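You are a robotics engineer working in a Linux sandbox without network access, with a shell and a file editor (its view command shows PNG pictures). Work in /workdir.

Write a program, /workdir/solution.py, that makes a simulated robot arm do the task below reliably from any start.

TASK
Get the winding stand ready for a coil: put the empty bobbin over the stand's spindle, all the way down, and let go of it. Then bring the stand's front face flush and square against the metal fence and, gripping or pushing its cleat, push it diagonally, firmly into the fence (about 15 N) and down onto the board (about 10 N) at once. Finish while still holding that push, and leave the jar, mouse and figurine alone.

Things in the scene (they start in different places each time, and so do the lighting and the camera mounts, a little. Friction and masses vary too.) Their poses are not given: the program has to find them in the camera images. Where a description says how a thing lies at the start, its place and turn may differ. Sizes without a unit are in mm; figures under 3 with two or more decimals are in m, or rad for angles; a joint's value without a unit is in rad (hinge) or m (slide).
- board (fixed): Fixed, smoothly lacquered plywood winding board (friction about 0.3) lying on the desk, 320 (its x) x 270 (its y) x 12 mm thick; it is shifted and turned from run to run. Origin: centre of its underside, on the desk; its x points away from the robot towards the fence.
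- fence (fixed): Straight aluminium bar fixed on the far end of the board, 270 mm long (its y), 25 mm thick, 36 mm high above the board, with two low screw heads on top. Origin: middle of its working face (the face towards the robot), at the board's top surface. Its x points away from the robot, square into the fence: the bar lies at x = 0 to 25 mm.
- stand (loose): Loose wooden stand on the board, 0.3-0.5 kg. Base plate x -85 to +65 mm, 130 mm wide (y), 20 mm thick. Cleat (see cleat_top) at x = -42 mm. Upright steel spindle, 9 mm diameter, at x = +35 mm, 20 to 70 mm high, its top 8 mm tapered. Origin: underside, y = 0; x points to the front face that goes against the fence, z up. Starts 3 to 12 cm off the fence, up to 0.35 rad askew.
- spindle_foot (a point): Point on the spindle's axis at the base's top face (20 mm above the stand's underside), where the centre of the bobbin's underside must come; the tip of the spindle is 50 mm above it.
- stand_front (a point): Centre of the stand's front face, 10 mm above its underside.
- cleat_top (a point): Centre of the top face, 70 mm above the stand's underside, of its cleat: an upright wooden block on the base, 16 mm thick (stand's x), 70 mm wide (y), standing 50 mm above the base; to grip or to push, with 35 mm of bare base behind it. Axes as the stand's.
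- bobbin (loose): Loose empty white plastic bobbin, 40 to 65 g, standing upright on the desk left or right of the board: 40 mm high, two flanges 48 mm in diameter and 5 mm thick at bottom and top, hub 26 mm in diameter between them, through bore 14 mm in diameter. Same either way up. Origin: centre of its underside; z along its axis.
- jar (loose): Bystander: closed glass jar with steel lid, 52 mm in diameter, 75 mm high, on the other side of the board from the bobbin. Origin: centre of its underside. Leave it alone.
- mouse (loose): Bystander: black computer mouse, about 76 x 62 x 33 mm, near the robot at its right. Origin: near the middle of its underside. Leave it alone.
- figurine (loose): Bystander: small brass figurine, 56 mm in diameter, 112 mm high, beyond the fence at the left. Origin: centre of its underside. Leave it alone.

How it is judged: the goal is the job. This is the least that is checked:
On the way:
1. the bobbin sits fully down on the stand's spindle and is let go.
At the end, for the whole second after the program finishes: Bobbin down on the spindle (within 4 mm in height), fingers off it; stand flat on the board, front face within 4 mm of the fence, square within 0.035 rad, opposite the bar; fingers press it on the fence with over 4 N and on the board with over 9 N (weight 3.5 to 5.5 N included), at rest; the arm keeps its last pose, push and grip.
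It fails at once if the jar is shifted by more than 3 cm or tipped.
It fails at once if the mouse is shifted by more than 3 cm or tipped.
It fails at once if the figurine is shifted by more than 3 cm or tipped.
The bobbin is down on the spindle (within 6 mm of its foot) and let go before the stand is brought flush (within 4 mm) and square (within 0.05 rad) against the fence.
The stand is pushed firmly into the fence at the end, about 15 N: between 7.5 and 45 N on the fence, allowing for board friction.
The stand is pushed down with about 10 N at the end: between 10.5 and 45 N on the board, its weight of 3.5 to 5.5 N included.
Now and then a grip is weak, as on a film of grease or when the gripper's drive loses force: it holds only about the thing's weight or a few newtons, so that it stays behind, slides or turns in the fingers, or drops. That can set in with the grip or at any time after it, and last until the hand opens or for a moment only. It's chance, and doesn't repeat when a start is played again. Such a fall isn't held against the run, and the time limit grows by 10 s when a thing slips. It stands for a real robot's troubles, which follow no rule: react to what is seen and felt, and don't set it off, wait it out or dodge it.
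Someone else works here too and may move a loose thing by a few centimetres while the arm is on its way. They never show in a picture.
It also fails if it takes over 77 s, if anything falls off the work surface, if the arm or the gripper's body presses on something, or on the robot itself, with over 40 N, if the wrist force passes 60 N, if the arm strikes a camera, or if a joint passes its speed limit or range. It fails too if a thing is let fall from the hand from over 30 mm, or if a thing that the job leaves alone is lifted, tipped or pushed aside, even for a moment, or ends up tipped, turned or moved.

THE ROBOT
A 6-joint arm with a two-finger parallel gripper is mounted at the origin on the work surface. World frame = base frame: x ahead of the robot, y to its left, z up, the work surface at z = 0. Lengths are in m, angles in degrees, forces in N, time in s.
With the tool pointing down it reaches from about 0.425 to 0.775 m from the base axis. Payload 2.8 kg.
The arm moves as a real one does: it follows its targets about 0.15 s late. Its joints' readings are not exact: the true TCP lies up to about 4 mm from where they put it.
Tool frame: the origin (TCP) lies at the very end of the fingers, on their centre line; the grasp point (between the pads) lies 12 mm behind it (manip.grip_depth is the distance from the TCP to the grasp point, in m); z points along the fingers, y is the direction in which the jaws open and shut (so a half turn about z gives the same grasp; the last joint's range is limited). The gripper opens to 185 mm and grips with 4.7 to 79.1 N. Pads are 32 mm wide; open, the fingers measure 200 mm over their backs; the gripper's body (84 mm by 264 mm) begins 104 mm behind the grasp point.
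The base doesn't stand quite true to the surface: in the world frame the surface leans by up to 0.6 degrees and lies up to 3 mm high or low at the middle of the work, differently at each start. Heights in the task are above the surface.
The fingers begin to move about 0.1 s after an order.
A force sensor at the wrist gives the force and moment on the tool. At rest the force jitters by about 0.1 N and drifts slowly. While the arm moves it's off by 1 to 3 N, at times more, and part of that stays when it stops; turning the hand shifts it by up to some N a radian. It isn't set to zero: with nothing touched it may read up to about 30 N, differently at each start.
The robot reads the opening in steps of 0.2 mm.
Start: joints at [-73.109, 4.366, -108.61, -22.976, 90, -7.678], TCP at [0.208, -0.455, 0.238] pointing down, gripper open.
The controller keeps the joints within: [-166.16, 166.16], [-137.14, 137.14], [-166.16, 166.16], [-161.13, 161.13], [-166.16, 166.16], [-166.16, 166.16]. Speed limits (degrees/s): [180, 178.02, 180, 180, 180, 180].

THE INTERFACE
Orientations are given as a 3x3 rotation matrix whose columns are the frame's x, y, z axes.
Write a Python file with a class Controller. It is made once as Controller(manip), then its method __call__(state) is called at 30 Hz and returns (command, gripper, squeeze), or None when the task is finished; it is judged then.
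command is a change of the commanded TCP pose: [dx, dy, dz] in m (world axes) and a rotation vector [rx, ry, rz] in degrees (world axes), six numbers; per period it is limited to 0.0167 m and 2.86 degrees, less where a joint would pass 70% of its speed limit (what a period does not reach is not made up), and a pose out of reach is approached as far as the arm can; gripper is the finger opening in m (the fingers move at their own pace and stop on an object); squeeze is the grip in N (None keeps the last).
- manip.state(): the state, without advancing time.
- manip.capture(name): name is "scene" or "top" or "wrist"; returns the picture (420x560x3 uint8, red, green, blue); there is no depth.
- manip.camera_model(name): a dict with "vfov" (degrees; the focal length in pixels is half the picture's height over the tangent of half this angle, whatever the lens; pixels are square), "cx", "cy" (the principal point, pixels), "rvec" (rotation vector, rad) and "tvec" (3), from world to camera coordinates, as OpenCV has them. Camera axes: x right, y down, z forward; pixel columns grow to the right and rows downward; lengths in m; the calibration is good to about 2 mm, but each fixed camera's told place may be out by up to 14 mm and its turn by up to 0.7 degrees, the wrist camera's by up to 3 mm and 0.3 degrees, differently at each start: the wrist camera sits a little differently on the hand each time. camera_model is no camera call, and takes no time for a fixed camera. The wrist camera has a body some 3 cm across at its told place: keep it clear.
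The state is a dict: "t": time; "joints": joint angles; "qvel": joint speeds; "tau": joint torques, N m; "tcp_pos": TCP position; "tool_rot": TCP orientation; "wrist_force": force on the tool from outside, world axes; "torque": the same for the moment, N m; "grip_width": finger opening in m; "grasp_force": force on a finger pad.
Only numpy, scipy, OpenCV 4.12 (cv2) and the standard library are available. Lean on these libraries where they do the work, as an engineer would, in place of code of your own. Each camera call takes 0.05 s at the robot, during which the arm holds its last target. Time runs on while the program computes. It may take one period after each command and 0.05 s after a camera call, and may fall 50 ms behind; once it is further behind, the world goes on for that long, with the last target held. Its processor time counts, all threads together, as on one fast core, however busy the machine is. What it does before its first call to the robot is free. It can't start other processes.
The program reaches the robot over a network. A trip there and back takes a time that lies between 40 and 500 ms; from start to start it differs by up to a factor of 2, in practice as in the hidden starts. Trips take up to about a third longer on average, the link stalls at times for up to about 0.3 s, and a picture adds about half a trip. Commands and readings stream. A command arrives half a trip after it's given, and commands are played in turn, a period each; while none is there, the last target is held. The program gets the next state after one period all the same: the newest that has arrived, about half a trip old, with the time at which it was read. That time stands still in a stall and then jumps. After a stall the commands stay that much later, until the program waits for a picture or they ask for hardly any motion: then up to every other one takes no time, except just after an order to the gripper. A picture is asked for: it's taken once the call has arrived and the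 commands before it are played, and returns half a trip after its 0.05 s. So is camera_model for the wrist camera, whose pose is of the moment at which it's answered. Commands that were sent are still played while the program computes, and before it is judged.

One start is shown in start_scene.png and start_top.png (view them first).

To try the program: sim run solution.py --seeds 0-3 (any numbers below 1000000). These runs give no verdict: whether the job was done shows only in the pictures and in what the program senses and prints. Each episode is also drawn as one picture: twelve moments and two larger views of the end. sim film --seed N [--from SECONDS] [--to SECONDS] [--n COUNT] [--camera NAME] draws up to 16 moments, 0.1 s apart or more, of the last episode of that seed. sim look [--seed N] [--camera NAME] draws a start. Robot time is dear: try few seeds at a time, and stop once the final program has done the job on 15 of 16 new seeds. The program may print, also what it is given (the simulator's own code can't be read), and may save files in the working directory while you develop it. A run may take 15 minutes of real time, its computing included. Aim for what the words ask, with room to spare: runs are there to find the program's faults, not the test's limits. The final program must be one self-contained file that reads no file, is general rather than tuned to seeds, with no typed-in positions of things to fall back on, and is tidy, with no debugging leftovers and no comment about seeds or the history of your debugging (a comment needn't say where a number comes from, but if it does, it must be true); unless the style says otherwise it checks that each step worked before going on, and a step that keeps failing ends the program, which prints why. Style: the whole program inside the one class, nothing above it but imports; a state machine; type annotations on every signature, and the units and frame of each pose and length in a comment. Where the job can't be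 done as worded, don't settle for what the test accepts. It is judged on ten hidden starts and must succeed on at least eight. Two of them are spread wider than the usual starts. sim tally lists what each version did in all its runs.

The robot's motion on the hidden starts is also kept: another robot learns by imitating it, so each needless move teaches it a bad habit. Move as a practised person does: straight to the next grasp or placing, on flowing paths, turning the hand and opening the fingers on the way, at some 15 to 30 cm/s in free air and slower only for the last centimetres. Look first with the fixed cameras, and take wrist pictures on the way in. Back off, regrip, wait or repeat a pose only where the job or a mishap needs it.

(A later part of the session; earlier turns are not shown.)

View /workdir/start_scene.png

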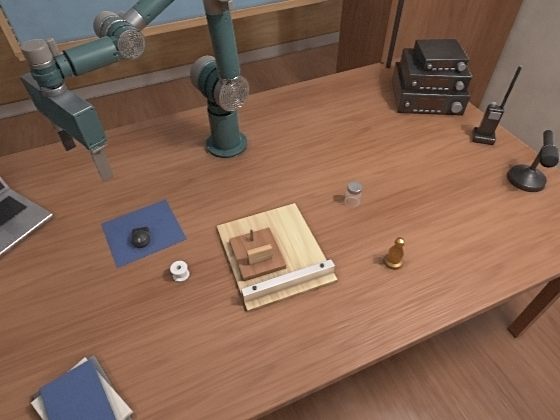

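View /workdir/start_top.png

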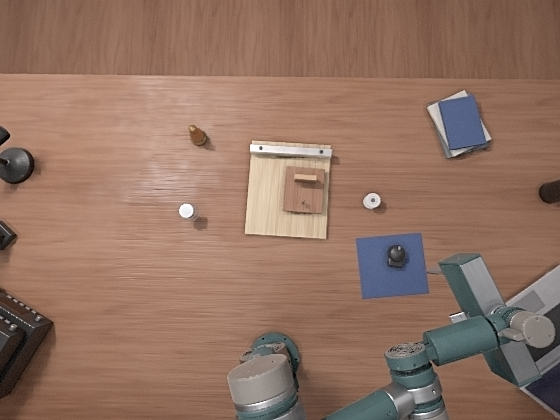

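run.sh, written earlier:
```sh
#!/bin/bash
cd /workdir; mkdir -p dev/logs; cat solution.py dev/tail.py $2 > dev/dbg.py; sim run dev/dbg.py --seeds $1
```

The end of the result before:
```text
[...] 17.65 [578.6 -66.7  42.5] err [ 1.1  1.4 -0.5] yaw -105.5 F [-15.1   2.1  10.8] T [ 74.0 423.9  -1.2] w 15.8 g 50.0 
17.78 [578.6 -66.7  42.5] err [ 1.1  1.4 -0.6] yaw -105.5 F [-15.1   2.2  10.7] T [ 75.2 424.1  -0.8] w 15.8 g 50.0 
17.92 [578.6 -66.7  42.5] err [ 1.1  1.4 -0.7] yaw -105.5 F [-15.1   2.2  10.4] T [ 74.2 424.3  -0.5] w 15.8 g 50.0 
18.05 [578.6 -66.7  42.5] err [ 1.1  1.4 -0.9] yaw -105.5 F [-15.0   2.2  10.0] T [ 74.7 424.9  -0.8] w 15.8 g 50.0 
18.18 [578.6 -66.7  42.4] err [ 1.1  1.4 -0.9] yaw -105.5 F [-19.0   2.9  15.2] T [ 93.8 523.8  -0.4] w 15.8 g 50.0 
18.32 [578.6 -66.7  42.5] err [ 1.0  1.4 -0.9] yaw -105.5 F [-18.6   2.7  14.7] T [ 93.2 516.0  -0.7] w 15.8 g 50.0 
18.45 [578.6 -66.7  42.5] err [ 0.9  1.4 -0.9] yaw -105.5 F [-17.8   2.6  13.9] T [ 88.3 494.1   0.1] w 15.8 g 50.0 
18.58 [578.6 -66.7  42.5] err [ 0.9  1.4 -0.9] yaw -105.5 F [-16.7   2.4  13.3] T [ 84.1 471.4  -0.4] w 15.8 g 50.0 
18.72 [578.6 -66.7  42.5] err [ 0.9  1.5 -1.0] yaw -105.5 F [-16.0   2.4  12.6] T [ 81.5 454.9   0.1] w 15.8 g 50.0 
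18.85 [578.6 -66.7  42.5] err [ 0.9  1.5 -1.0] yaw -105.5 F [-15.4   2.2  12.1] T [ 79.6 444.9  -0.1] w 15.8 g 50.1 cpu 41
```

```bash
cd /workdir/dev; python3 - <<'E'
from ld import load
import numpy as np,sys
sys.path.insert(0,'..')
from solution import Controller as C
from scipy.spatial.transform import Rotation as R
np.set_printoptions(precision=2,suppress=True,linewidth=220,floatmode='fixed')
for key,a,b,k in(('46848217',13.5,23,6),('49863496',10.5,19,12)):
  L=[x for x in load(key)[0] if x[0]=='tick']
  for x in L[::k]:
    st=x[1]
    if a<st['t']<b: print('%.2f'%st['t'],st['joints'],'tau',st['tau'],'roterr',(C.hand_rotation(x[2])*R.from_matrix(st['tool_rot']).inv()).as_rotvec(degrees=True),(x[2][:3]-st['tcp_pos'])*1e3)
E
```

```text
13.69 [ -24.31   30.88 -127.67  -68.67   89.98   40.20] tau [  5.02 -18.96   3.89  -8.03   0.13  -0.71] roterr [0.06 0.10 0.04] [-0.97  0.95 -0.89]
13.89 [ -24.30   30.88 -127.70  -68.69   89.99   40.08] tau [  5.33 -42.62   3.73  -2.62   0.31  -1.07] roterr [0.05 0.11 7.18] [-3.14  6.81  6.05]
14.09 [ -23.92   29.79 -128.15  -67.87   89.99   34.65] tau [  5.96 -36.52   3.72  -3.61   0.27  -1.21] roterr [-0.01 -0.06 15.80] [-4.57 11.68  2.50]
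14.29 [ -23.09   28.98 -129.39  -67.92   89.99   22.31] tau [  4.89 -37.53   6.08  -9.43   0.25  -1.06] roterr [-0.11 -0.45 17.66] [-1.80  7.96  2.24]
14.49 [ -22.46   28.62 -130.37  -68.51   89.99    8.12] tau [  4.78 -37.81   5.09  -9.03   0.31  -1.21] roterr [-0.10 -0.47 18.07] [-1.94  4.91  2.26]
14.69 [ -22.11   28.30 -131.24  -69.06   89.99   -6.71] tau [  4.56 -37.51   5.15  -9.17   0.30  -1.14] roterr [-0.10 -0.47 18.23] [-2.10  1.96  2.26]
14.89 [ -22.02   28.01 -132.02  -69.55   89.99  -21.95] tau [  3.60 -37.13   5.24  -9.03   0.28  -1.19] roterr [-0.10 -0.48 18.29] [-1.76 -1.05  2.26]
15.09 [ -22.02   27.79 -132.63  -69.93   89.99  -37.50] tau [ -5.26 -36.63   5.31  -9.19   0.24  -1.14] roterr [-0.10 -0.48 18.08] [-0.99 -5.26  2.20]
15.29 [ -22.29   27.69 -132.94  -70.14   89.99  -53.25] tau [ -5.16 -36.31   5.63  -9.17   0.34  -1.17] roterr [-0.11 -0.49 17.86] [ 0.86 -8.57  1.97]
15.49 [ -22.82   27.69 -132.96  -70.16   89.99  -69.05] tau [ -4.95 -26.18  12.53  -8.16   0.30  -1.24] roterr [-0.11 -0.48 17.66] [  4.37 -10.56   1.38]
15.69 [ -23.38   27.81 -132.61  -70.16   89.99  -84.72] tau [ -4.87 -14.96  19.22  -3.30   0.30  -1.12] roterr [-0.06 -0.26 17.31] [  8.58 -11.74  -0.60]
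15.89 [ -23.87   28.48 -131.28  -69.54   89.99 -100.02] tau [ -4.62 -15.85  19.77  -3.65   0.28  -1.15] roterr [-0.05 -0.21 16.26] [ 13.05 -11.42  -1.79]
16.09 [ -24.14   29.58 -129.23  -68.60   89.99 -114.03] tau [ -4.26 -18.36  18.53  -3.77   0.20  -0.70] roterr [-0.06 -0.20  6.65] [ 8.62 -6.73 -1.05]
16.29 [ -24.17   30.34 -127.90  -68.04   89.99 -120.24] tau [ -5.45 -21.21  18.08  -3.79   0.36  -0.42] roterr [-0.07 -0.19  0.46] [ 2.97 -3.68 -0.20]
16.49 [ -24.31   30.51 -127.47  -67.91   89.99 -120.94] tau [ -4.44 -17.50  18.38  -3.82   0.35  -0.74] roterr [-0.01 -0.06 -0.09] [ 2.42 -1.12 -2.26]
16.69 [ -24.35   30.89 -127.09  -67.92   89.98 -120.95] tau [ -4.63 -16.78  16.80  -5.59   0.46  -0.35] roterr [-0.00 -0.06 -0.06] [ 2.18  0.31 -2.24]
16.89 [ -24.35   31.12 -126.79  -67.93   89.97 -120.95] tau [ -2.27 -12.36  15.31  -6.95   0.38   0.16] roterr [ 0.03  0.00 -0.06] [ 2.08  1.28 -1.87]
17.09 [ -24.35   31.29 -126.50  -67.92   89.98 -120.95] tau [  0.39 -13.03  16.00  -5.01   0.39   0.80] roterr [ 0.08  0.11 -0.06] [ 1.81  2.29 -1.86]
17.29 [ -24.35   31.43 -126.23  -67.90   89.98 -120.85] tau [  3.31 -15.84  17.05  -2.53   0.60   0.64] roterr [0.12 0.21 0.04] [ 1.69  3.21 -2.14]
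17.49 [ -24.35   31.54 -125.93  -67.71   89.98 -120.76] tau [  5.84 -15.19  16.86  -2.68   0.47   0.69] roterr [0.12 0.21 0.13] [ 1.94  4.01 -2.28]
17.69 [ -24.29   31.67 -125.62  -67.55   89.98 -120.67] tau [  5.49 -14.93  16.63  -2.51   0.38   0.65] roterr [0.13 0.23 0.16] [ 1.90  4.33 -2.40]
17.89 [ -24.20   31.80 -125.31  -67.39   89.98 -120.58] tau [  5.70 -14.61  16.56  -2.45   0.44   0.71] roterr [0.14 0.25 0.16] [ 1.80  4.45 -2.48]
18.08 [ -24.12   31.92 -125.01  -67.23   89.97 -120.49] tau [  5.67 -14.45  16.56  -2.28   0.45   0.75] roterr [0.15 0.26 0.16] [ 1.79  4.52 -2.54]
18.29 [ -24.03   32.05 -124.68  -67.04   89.97 -120.40] tau [  5.75 -14.29  16.54  -2.29   0.54   0.60] roterr [0.15 0.27 0.16] [ 1.66  4.57 -2.56]
18.49 [ -23.94   32.16 -124.37  -66.85   89.97 -120.31] tau [  5.76 -14.40  16.42  -2.28   0.42   0.78] roterr [0.15 0.28 0.17] [ 1.63  4.60 -2.59]
18.69 [ -23.85   32.28 -124.06  -66.66   89.97 -120.22] tau [  5.78 -14.27  16.62  -2.24   0.44   0.65] roterr [0.15 0.28 0.17] [ 1.62  4.62 -2.60]
18.89 [ -23.76   32.40 -123.75  -66.47   89.97 -120.14] tau [  5.75 -14.38  16.59  -2.16   0.59   0.77] roterr [0.15 0.29 0.17] [ 1.60  4.64 -2.61]
19.09 [ -23.68   32.51 -123.45  -66.26   89.96 -120.06] tau [  6.15 -14.03  17.22  -2.51   0.55   0.81] roterr [0.15 0.26 0.16] [ 1.55  4.63 -2.49]
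19.28 [ -23.61   32.58 -123.23  -66.01   89.87 -120.02] tau [  6.28 -11.95  19.28  -3.35   1.16   1.12] roterr [0.20 0.13 0.13] [ 1.20  4.67 -1.82]
19.49 [ -23.59   32.58 -123.14  -65.87   89.82 -120.01] tau [  6.59 -14.14  20.16  -3.31   1.39   1.18] roterr [0.23 0.06 0.11] [ 0.89  4.74 -1.14]
19.69 [ -23.59   32.58 -123.11  -65.81   89.81 -120.01] tau [  6.25 -21.64  19.10  -2.60   1.56   1.24] roterr [0.22 0.04 0.11] [ 0.58  4.71 -0.21]
19.89 [ -23.59   32.57 -123.07  -65.72   89.82 -120.01] tau [  5.69 -30.20  17.04  -2.03   1.40   1.15] roterr [ 0.20 -0.00  0.12] [0.48 4.66 0.54]
20.09 [ -23.59   32.54 -123.02  -65.58   89.82 -120.01] tau [  5.61 -34.77  15.98  -2.09   1.43   1.03] roterr [ 0.17 -0.05  0.12] [1.69 4.74 0.54]
20.29 [ -23.58   32.52 -122.93  -65.39   89.82 -119.99] tau [  6.92 -30.28  18.74  -2.88   1.40   1.09] roterr [ 0.14 -0.13  0.13] [2.37 4.79 0.65]
20.49 [ -23.56   32.52 -122.84  -65.23   89.76 -119.96] tau [  7.44 -29.17  20.40  -3.25   1.76   1.25] roterr [ 0.17 -0.21  0.14] [2.07 4.81 1.33]
20.69 [ -23.56   32.50 -122.80  -65.13   89.77 -119.96] tau [  6.95 -34.32  19.08  -3.19   1.70   1.23] roterr [ 0.15 -0.24  0.14] [2.02 4.79 1.62]
20.89 [ -23.56   32.48 -122.77  -65.06   89.77 -119.95] tau [  6.97 -36.40  18.46  -3.27   1.72   1.20] roterr [ 0.13 -0.27  0.14] [2.36 4.76 1.46]
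21.09 [ -23.56   32.48 -122.76  -65.03   89.77 -119.95] tau [  7.49 -34.07  19.24  -3.45   1.67   1.26] roterr [ 0.13 -0.29  0.14] [2.60 4.79 1.36]
21.29 [ -23.56   32.48 -122.74  -65.00   89.77 -119.95] tau [  7.88 -32.19  20.05  -3.73   1.73   1.26] roterr [ 0.12 -0.30  0.14] [2.71 4.80 1.38]
21.48 [ -23.56   32.48 -122.73  -64.98   89.77 -119.94] tau [  8.01 -31.97  20.41  -3.69   1.68   1.31] roterr [ 0.12 -0.30  0.16] [2.72 4.80 1.52]
21.69 [ -23.56   32.48 -122.72  -64.96   89.77 -119.94] tau [  8.04 -33.29  20.39  -3.62   1.77   1.28] roterr [ 0.12 -0.31  0.16] [2.67 4.80 1.73]
21.88 [ -23.56   32.47 -122.71  -64.93   89.77 -119.94] tau [  7.93 -34.98  19.90  -3.69   1.74   1.23] roterr [ 0.11 -0.32  0.16] [2.68 4.80 1.89]
22.09 [ -23.56   32.47 -122.69  -64.89   89.77 -119.94] tau [  8.02 -35.94  19.76  -3.54   1.66   1.26] roterr [ 0.10 -0.34  0.16] [2.84 4.81 1.82]
22.29 [ -23.56   32.47 -122.68  -64.87   89.77 -119.94] tau [  8.28 -34.77  20.29  -3.71   1.63   1.28] roterr [ 0.10 -0.35  0.16] [2.96 4.83 1.80]
22.48 [ -23.55   32.46 -122.67  -64.85   89.76 -119.94] tau [  8.24 -34.12  20.56  -3.80   1.75   1.45] roterr [ 0.11 -0.36  0.15] [2.98 4.82 1.85]
22.69 [ -23.55   32.46 -122.67  -64.84   89.76 -119.94] tau [  8.22 -34.54  20.63  -3.89   1.69   1.38] roterr [ 0.10 -0.36  0.15] [2.98 4.82 1.89]
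10.62 [ -16.29   31.90 -122.58  -64.47   90.02    2.91] tau [ -4.81 -20.72   5.35  -8.46  -0.23  -0.85] roterr [-0.02 -0.01  0.01] [-0.11  0.42 -0.88]
11.02 [ -16.29   31.80 -122.61  -64.34   90.00    3.16] tau [ -4.43 -52.41   7.26  -3.44   0.02   1.38] roterr [-0.03 -0.07 -9.47] [-3.50  2.28  6.83]
11.42 [ -16.19   30.63 -122.63  -62.98   90.00   26.42] tau [  5.30 -16.80  23.10  -3.84  -0.09   1.14] roterr [ -0.11  -0.25 -16.03] [13.94  4.53  1.24]
11.82 [ -15.11   32.33 -118.39  -60.55   90.00   56.27] tau [  5.05 -20.23  22.03  -3.69  -0.08   1.12] roterr [ -0.07  -0.15 -15.07] [17.92  6.45 -0.67]
12.22 [ -13.76   35.20 -112.66  -57.70   90.00   84.36] tau [  4.25 -24.26  20.99  -3.91  -0.17   0.72] roterr [-0.05 -0.15 -7.42] [12.28  4.75 -1.26]
12.62 [ -13.23   36.38 -110.51  -56.61   90.00   92.38] tau [  4.52 -24.41  25.09  -6.10  -0.14   0.50] roterr [-0.06 -0.26  0.07] [ 3.83  1.30 -0.87]
13.02 [ -13.13   36.54 -110.41  -56.59   89.93   92.43] tau [  3.55 -19.97  25.58  -8.19   0.28   0.49] roterr [-0.02 -0.37  0.03] [2.70 0.94 0.86]
13.42 [ -13.13   36.54 -110.41  -56.59   89.93   92.45] tau [  3.77 -36.31  18.15  -7.51   0.27   0.44] roterr [-0.02 -0.37  0.04] [1.40 1.30 2.12]
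13.82 [ -13.13   36.53 -110.41  -56.59   89.93   92.45] tau [  3.85 -44.12  13.21  -7.61   0.21   0.56] roterr [-0.02 -0.36  0.05] [1.08 1.41 1.89]
14.22 [ -13.13   36.53 -110.42  -56.59   89.93   92.45] tau [  3.82 -39.69  12.97  -9.00   0.37   0.60] roterr [-0.02 -0.36  0.05] [1.20 1.39 1.34]
14.62 [ -13.13   36.53 -110.42  -56.59   89.93   92.45] tau [  3.81 -34.16  13.91  -9.89   0.25   0.62] roterr [-0.02 -0.36  0.05] [1.45 1.31 0.82]
15.02 [ -13.13   36.53 -110.42  -56.59   89.93   92.45] tau [  3.78 -28.44  15.04 -10.75   0.28   0.46] roterr [-0.02 -0.36  0.05] [1.70 1.24 0.29]
15.42 [ -13.13   36.53 -110.42  -56.59   89.93   92.45] tau [  3.67 -22.99  16.13 -11.54   0.29   0.39] roterr [-0.02 -0.36  0.05] [ 1.95  1.17 -0.23]
15.82 [ -13.13   36.53 -110.42  -56.60   89.94   92.45] tau [  3.84 -20.51  16.57 -11.91   0.40   0.43] roterr [-0.02 -0.36  0.05] [ 1.88  1.17 -0.27]
16.22 [ -13.13   36.54 -110.42  -56.61   89.93   92.45] tau [  3.81 -22.93  14.94 -12.36   0.36   0.56] roterr [-0.02 -0.35  0.05] [ 1.53  1.27 -0.16]
16.62 [ -13.13   36.54 -110.44  -56.64   89.93   92.45] tau [  3.94 -25.61  13.51 -12.08   0.22   0.53] roterr [-0.01 -0.34  0.05] [ 1.18  1.37 -0.05]
17.02 [ -13.13   36.54 -110.47  -56.70   89.94   92.45] tau [  3.95 -26.88  12.80 -11.69   0.20   0.52] roterr [-0.01 -0.31  0.05] [ 1.08  1.39 -0.16]
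17.42 [ -13.13   36.54 -110.48  -56.73   89.94   92.45] tau [  3.78 -25.49  12.75 -11.90   0.31   0.46] roterr [-0.00 -0.30  0.05] [ 1.10  1.39 -0.38]
17.82 [ -13.13   36.54 -110.50  -56.75   89.94   92.45] tau [  3.96 -23.23  13.23 -11.97   0.28   0.56] roterr [-0.00 -0.29  0.05] [ 1.13  1.38 -0.66]
18.22 [ -13.13   36.54 -110.52  -56.79   89.94   92.45] tau [  3.80 -20.73  13.56 -12.26   0.24   0.41] roterr [ 0.00 -0.28  0.05] [ 1.06  1.40 -0.88]
18.62 [ -13.13   36.54 -110.54  -56.84   89.94   92.45] tau [  3.93 -21.54  13.08 -11.95   0.11   0.53] roterr [ 0.01 -0.25  0.05] [ 0.88  1.45 -0.93]
```

```bash
cd /workdir; python3 - <<'E'
s=open('solution.py').read()
def rep(a,b):
    global s
    assert s.count(a)==1,(s.count(a),a); s=s.replace(a,b)
def between(a,b,new):
    global s
    i=s.index(a); j=s.index(b,i); s=s[:i]+new+s[j:]
rep('''        self.spool = [self.cylinder(0.024, 0.0, 0.005), self.cylinder(0.013, 0.005, 0.035),
                      self.cylinder(0.024, 0.035, 0.040)]''','''        self.spool = [self.cylinder(self.RIM, 0.0, 0.005), self.cylinder(0.013, 0.005, 0.035),
                      self.cylinder(self.RIM, 0.035, 0.040)]''')
rep('''    BOBBIN_GRIP =''','''    RIM = 0.0234                         # m, radius of a flange's white area in the pictures
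    BOBBIN_GRIP =''')
rep('''    DOWN_PUSH = 10.0                     # N
''','''    DOWN_PUSH = 10.0                     # N
    STAND_WEIGHT = 4.5                   # N, with the bobbin
''')
rep('''self.grasp_cleat, self.turn_stand, self.press_stand)}''','''self.grasp_cleat, self.turn_stand, self.press_stand,
            self.regrip_cleat)}''')
rep('''        self.held = np.eye(4) ''','''        self.fence_error = 40                          # pixels by which the fence may be out in a wrist picture
        self.grip_height = 0.0                         # m, world z of the TCP when it took the cleat
        self.held = np.eye(4) ''')
rep('''        if self.bobbin_lost() or share < 0.5:
            return self.mishap("the bobbin is not as it was in the fingers", "recover_bobbin")
''','''        if self.bobbin_lost():
            return self.mishap("the bobbin slipped from the fingers", "recover_bobbin")
        if share < 0.4:
            return self.mishap("the bobbin is not to be made out in the fingers", "carry_bobbin")
''')
rep("self.raised(seated, 0.005)], 0.10, 0.015","self.raised(seated, 0.004)], 0.10, 0.012")
rep("self.raised(seated, -0.005)], 0.015","self.raised(seated, -0.006)], 0.012")
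rep("self.force()[2] > 5.0","self.force()[2] > 4.0")
between('    def recover_bobbin','    def reach_cleat','''    def recover_bobbin(self) -> State:
        """Open the hand and find out where the bobbin has come to rest."""
        yield from self.grip(self.BOBBIN_OPENING, 20.0)
        if self.hand[2] < 0.13:
            yield from self.follow([self.hand, self.raised(self.hand, 0.13 - self.hand[2])], 0.2)
        view = yield from self.wrist_view()
        bobbin = self.find_bobbin(view, self.frame([*self.hand[:2], 0]), (0.25, 0.25))
        if bobbin is None:
            yield from self.pause(1.0)
            self.top_view()
            yield from self.wrist_view()
            return self.mishap("lost", "done")
        self.bobbin = bobbin
        if np.linalg.norm(self.apply(self.stand, self.SPINDLE_FOOT)[:2] - bobbin[:2, 3]) < 0.012:
            return "reach_cleat"
        return "reach_bobbin"

''')
between('    def turn_stand','    # ------------------------------------------------------------------ planning','''    def turn_stand(self) -> State:
        """Lift the stand just clear of the board, swing it round to face the fence and check how it hangs."""
        def snagged() -> bool:
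            self.zero = self.zero + 0.08 * self.force()   # the reading drifts as the hand turns
            return self.cleat_lost() or np.linalg.norm(self.force()) > 14.0

        self.zero, self.grip_height = self.now["wrist_force"], self.now["tcp_pos"][2]
        in_hand = np.linalg.inv(self.tool()) @ self.stand
        turned = yield from self.follow(self.stand_path(), 0.15, 0.0, snagged)
        view = yield from self.wrist_view()
        self.stand = self.tool() @ in_hand
        if not turned:
            return self.mishap("the stand snagged or came loose while turning", "regrip_cleat")
        if not self.track_stand(view, self.seated_spool(), self.now["tcp_pos"][2] - self.grip_height):
            return self.mishap("the stand is not to be seen in the hand", "regrip_cleat")
        slid = self.apply(np.linalg.inv(self.stand), self.now["tcp_pos"])[1]
        if abs(slid) > 0.015 or abs(self.gap_and_skew()[1]) > 0.06:
            return self.mishap("the stand has shifted in the fingers", "regrip_cleat")
        return "press_stand"

    def press_stand(self) -> State:
        """Set the stand down, slide it up to the fence and build up the diagonal push."""
        gap, skew = self.gap_and_skew()
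        ahead, start = self.fence[:3, 0], self.now["tcp_pos"]
        yaw = self.heading(self.tool()) - skew
        yaw += 2 * np.pi * np.round((self.hand[3] - yaw) / (2 * np.pi))
        # The sensor is zeroed with the stand hanging, so its weight counts towards the upward force.
        self.zero = self.now["wrist_force"]
        wanted = np.array([self.FENCE_PUSH, self.DOWN_PUSH + self.STAND_WEIGHT])
        landed = touching = checked = False
        steady_since, deadline = self.now["t"], self.now["t"] + 12.0
        while not (checked and self.now["t"] > steady_since + 0.5):
            push = np.array([-self.force() @ ahead, self.force()[2]])
            error, left = wanted - push, gap - (self.hand[:3] - start) @ ahead
            landed = landed or push[1] > 2.5
            touching = touching or push[0] > 3.0 + 0.45 * max(push[1], 0)
            # The arm is stiff and its joints stick: close in at a creep (m/s), then load it more slowly still.
            rate = np.where(np.abs(error) > 1.0, np.clip(error * 0.0001, -0.002, 0.001), 0)
            if not touching:
                rate[0] = np.clip(2.0 * (left - 0.003), 0.003 if landed else 0.0, 0.025)
                rate[1] = min(rate[1], 0) if landed and push[1] > 2.5 else 0.001 if landed else 0.004
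            turn = np.clip(yaw - self.hand[3], -0.002, 0.002)
            yield self.step(self.hand + np.r_[(ahead * rate[0] - [0, 0, rate[1]]) * self.PERIOD, turn, 0, 0])
            if self.cleat_lost() or self.now["tcp_pos"][2] < self.grip_height - 0.005:
                return self.mishap("the fingers slid on the cleat", "regrip_cleat")
            if left < -0.02 or self.now["t"] > deadline:
                return self.mishap("the push did not build up", "regrip_cleat")
            if not touching or np.abs(error).max() > 3.0:
                steady_since = self.now["t"]
            elif not checked:
                self.stand[:3, 3] += self.now["tcp_pos"] - start
                checked = self.track_stand((yield from self.wrist_view()), self.seated_spool())
                if not checked or np.any(np.abs(self.gap_and_skew()) > [0.006, 0.02]):
                    return self.mishap("the stand is not flush and square against the fence", "regrip_cleat")
        return "done"

    def regrip_cleat(self) -> State:
        """Ease off, let go of the cleat and see where the stand has settled."""
        self.opening = self.CLEAT_OPENING
        yield from self.follow([self.hand, np.r_[self.now["tcp_pos"], self.hand[3:]]], 0.02)
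        yield from self.grip(self.CLEAT_OPENING, 20.0)
        view = yield from self.wrist_view()
        if self.track_stand(view, self.seated_spool()):
            offset = self.apply(np.linalg.inv(self.stand), self.now["tcp_pos"]) - self.CLEAT_GRIP
            if abs(offset[0]) < 0.01:
                return "grasp_cleat"
        return "reach_cleat"

''')
rep('''    def bobbin_yaw''','''    def gap_and_skew(self) -> tuple[float, float]:
        """Distance (m) from the middle of the stand's front face to the fence, and its turn from square (rad)."""
        stand = np.linalg.inv(self.fence) @ self.stand
        return -self.apply(stand, [0.065, 0, 0.010])[0], self.heading(stand)

    def bobbin_yaw''')
rep("lane, lift = np.clip(y, -0.03, 0.03), 0.008","lane, lift = np.clip(y, -0.03, 0.03), 0.009")
rep("[-0.095, lane, 0.003, 0]","[-0.091, lane, lift, 0]")
between('        end = np.r_[goal, yaw, 0, 0]\n        top','    def grip(','''        end = np.r_[goal, yaw, 0, 0]
        height = self.hand[2] - goal[2]
        knots = [self.hand, self.raised(end, (height + min(height, lined_up)) / 2), self.raised(end, height / 3), end]
        return (yield from self.follow(self.curve(knots), 0.10, 0.0, bumped))

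''')
between('        yield from self.pause(0.1)\n        picture','        picture =','''        deadline = self.now["t"] + 1.0
        while self.now["t"] < deadline and (np.abs(self.now["qvel"]).max() > 4.0
                                            or np.linalg.norm(self.now["tcp_pos"] - self.hand[:3]) > 0.008):
            yield from self.pause(self.PERIOD)
''')
rep("(-0.042, 0.015), (-0.132","(-0.042, 0.020), (-0.132")
rep("in_front: list[np.ndarray]) -> bool:\n        \"\"\"Update the stand's and the fence's poses from a wrist picture; in_front hides them (m, world).\"\"\"",
"in_front: list[np.ndarray], lift: float = 0.0) -> bool:\n        \"\"\"Update stand and fence from a wrist picture; in_front hides them (m, world), the stand hangs by lift (m).\"\"\"")
between("        guess[2, 3] = stand[2, 3]","        return True",'''        guess[2, 3] = stand[2, 3] - lift
        fence, share = self.fit(view, guess, layers, (0.01, 0.01, *[self.FIXED] * 3, 0.01), (self.fence_error, 8, 3, 3))
        if share > 0.4:
            self.fence, self.fence_error = fence, 16
''')
open('solution.py','w').write(s)
E
cat > dev/press.py <<'E'
from ld import load
import sys,numpy as np
import matplotlib; matplotlib.use('Agg'); import matplotlib.pyplot as plt
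E
python3 -c "import matplotlib" ; dev/run.sh 1-6
```

```text
seed 1: ran (28.69 s, 0.1 s of it while the program computed)
  peaks (forces smoothed over 0.04 s; joint_speed as a share of its limit): {'wrist_N': 23.12, 'joint_speed': 0.44}
  printed:
    key 48453394
    survey@0.0 reach_bobbin@0.3 grasp_bobbin@4.7 carry_bobbin@6.0 thread_bobbin@8.6 reach_cleat@11.2 grasp_cleat@12.3 turn_stand@13.5 press_stand@16.4
seed 2: ran (23.7 s, 0.16 s of it while the program computed)
  peaks (forces smoothed over 0.04 s; joint_speed as a share of its limit): {'wrist_N': 26.23, 'joint_speed': 0.31}; upsets: ['bobbin was moved 19 mm at 1.8 s']
  printed:
    key 50284833
    survey@0.0 reach_bobbin@0.3 grasp_bobbin@2.8 carry_bobbin@4.1 thread_bobbin@6.8 reach_cleat@8.7 grasp_cleat@9.8 turn_stand@11.1 press_stand@12.1
seed 3: ran (24.76 s, 0.11 s of it while the program computed)
  peaks (forces smoothed over 0.04 s; joint_speed as a share of its limit): {'wrist_N': 31.15, 'joint_speed': 0.44}; upsets: ['bobbin was moved 25 mm at 3.1 s']
  printed:
    key 47406160
    survey@0.0 reach_bobbin@0.3 grasp_bobbin@4.6 carry_bobbin@6.0 thread_bobbin@8.5 reach_cleat@11.0 grasp_cleat@12.2 turn_stand@13.4 press_stand@15.4
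seed 4: stopped at 32.02 s: the force at the wrist passed 60 N (32.02 s, 0.09 s of it while the program computed)
  peaks (forces smoothed over 0.04 s; joint_speed as a share of its limit): {'wrist_N': 65.69, 'joint_speed': 0.44}
  printed:
    key 48987198
    19.5 s: the stand is not flush and square against the fence
    31.1 s: the stand is not flush and square against the fence
seed 5: ran (19.54 s, 0.1 s of it while the program computed)
  peaks (forces smoothed over 0.04 s; joint_speed as a share of its limit): {'wrist_N': 19.29, 'joint_speed': 0.44}
  printed:
    key 48248987
    survey@0.0 reach_bobbin@0.3 grasp_bobbin@3.2 carry_bobbin@4.5 thread_bobbin@6.6 reach_cleat@8.9 grasp_cleat@10.1 turn_stand@11.2 press_stand@13.9
seed 6: ran (20.17 s, 0.11 s of it while the program computed)
  peaks (forces smoothed over 0.04 s; joint_speed as a share of its limit): {'wrist_N': 19.12, 'joint_speed': 0.42}
  printed:
    key 49563092
    survey@0.0 reach_bobbin@0.3 grasp_bobbin@2.7 carry_bobbin@3.9 thread_bobbin@5.5 reach_cleat@7.7 grasp_cleat@8.8 turn_stand@10.0 press_stand@12.0
seed 1 drawn, picture: /workdir/pics/film_43_1.png
seed 2 drawn, picture: /workdir/pics/film_43_2.png
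seed 3 drawn, picture: /workdir/pics/film_43_3.png
seed 4 drawn, picture: /workdir/pics/film_43_4.png
seed 5 drawn, picture: /workdir/pics/film_43_5.png
seed 6 drawn, picture: /workdir/pics/film_43_6.png
6 run
Traceback (most recent call last):
  File "<string>", line 1, in <module>
    import matplotlib
ModuleNotFoundError: No module named 'matplotlib'
```

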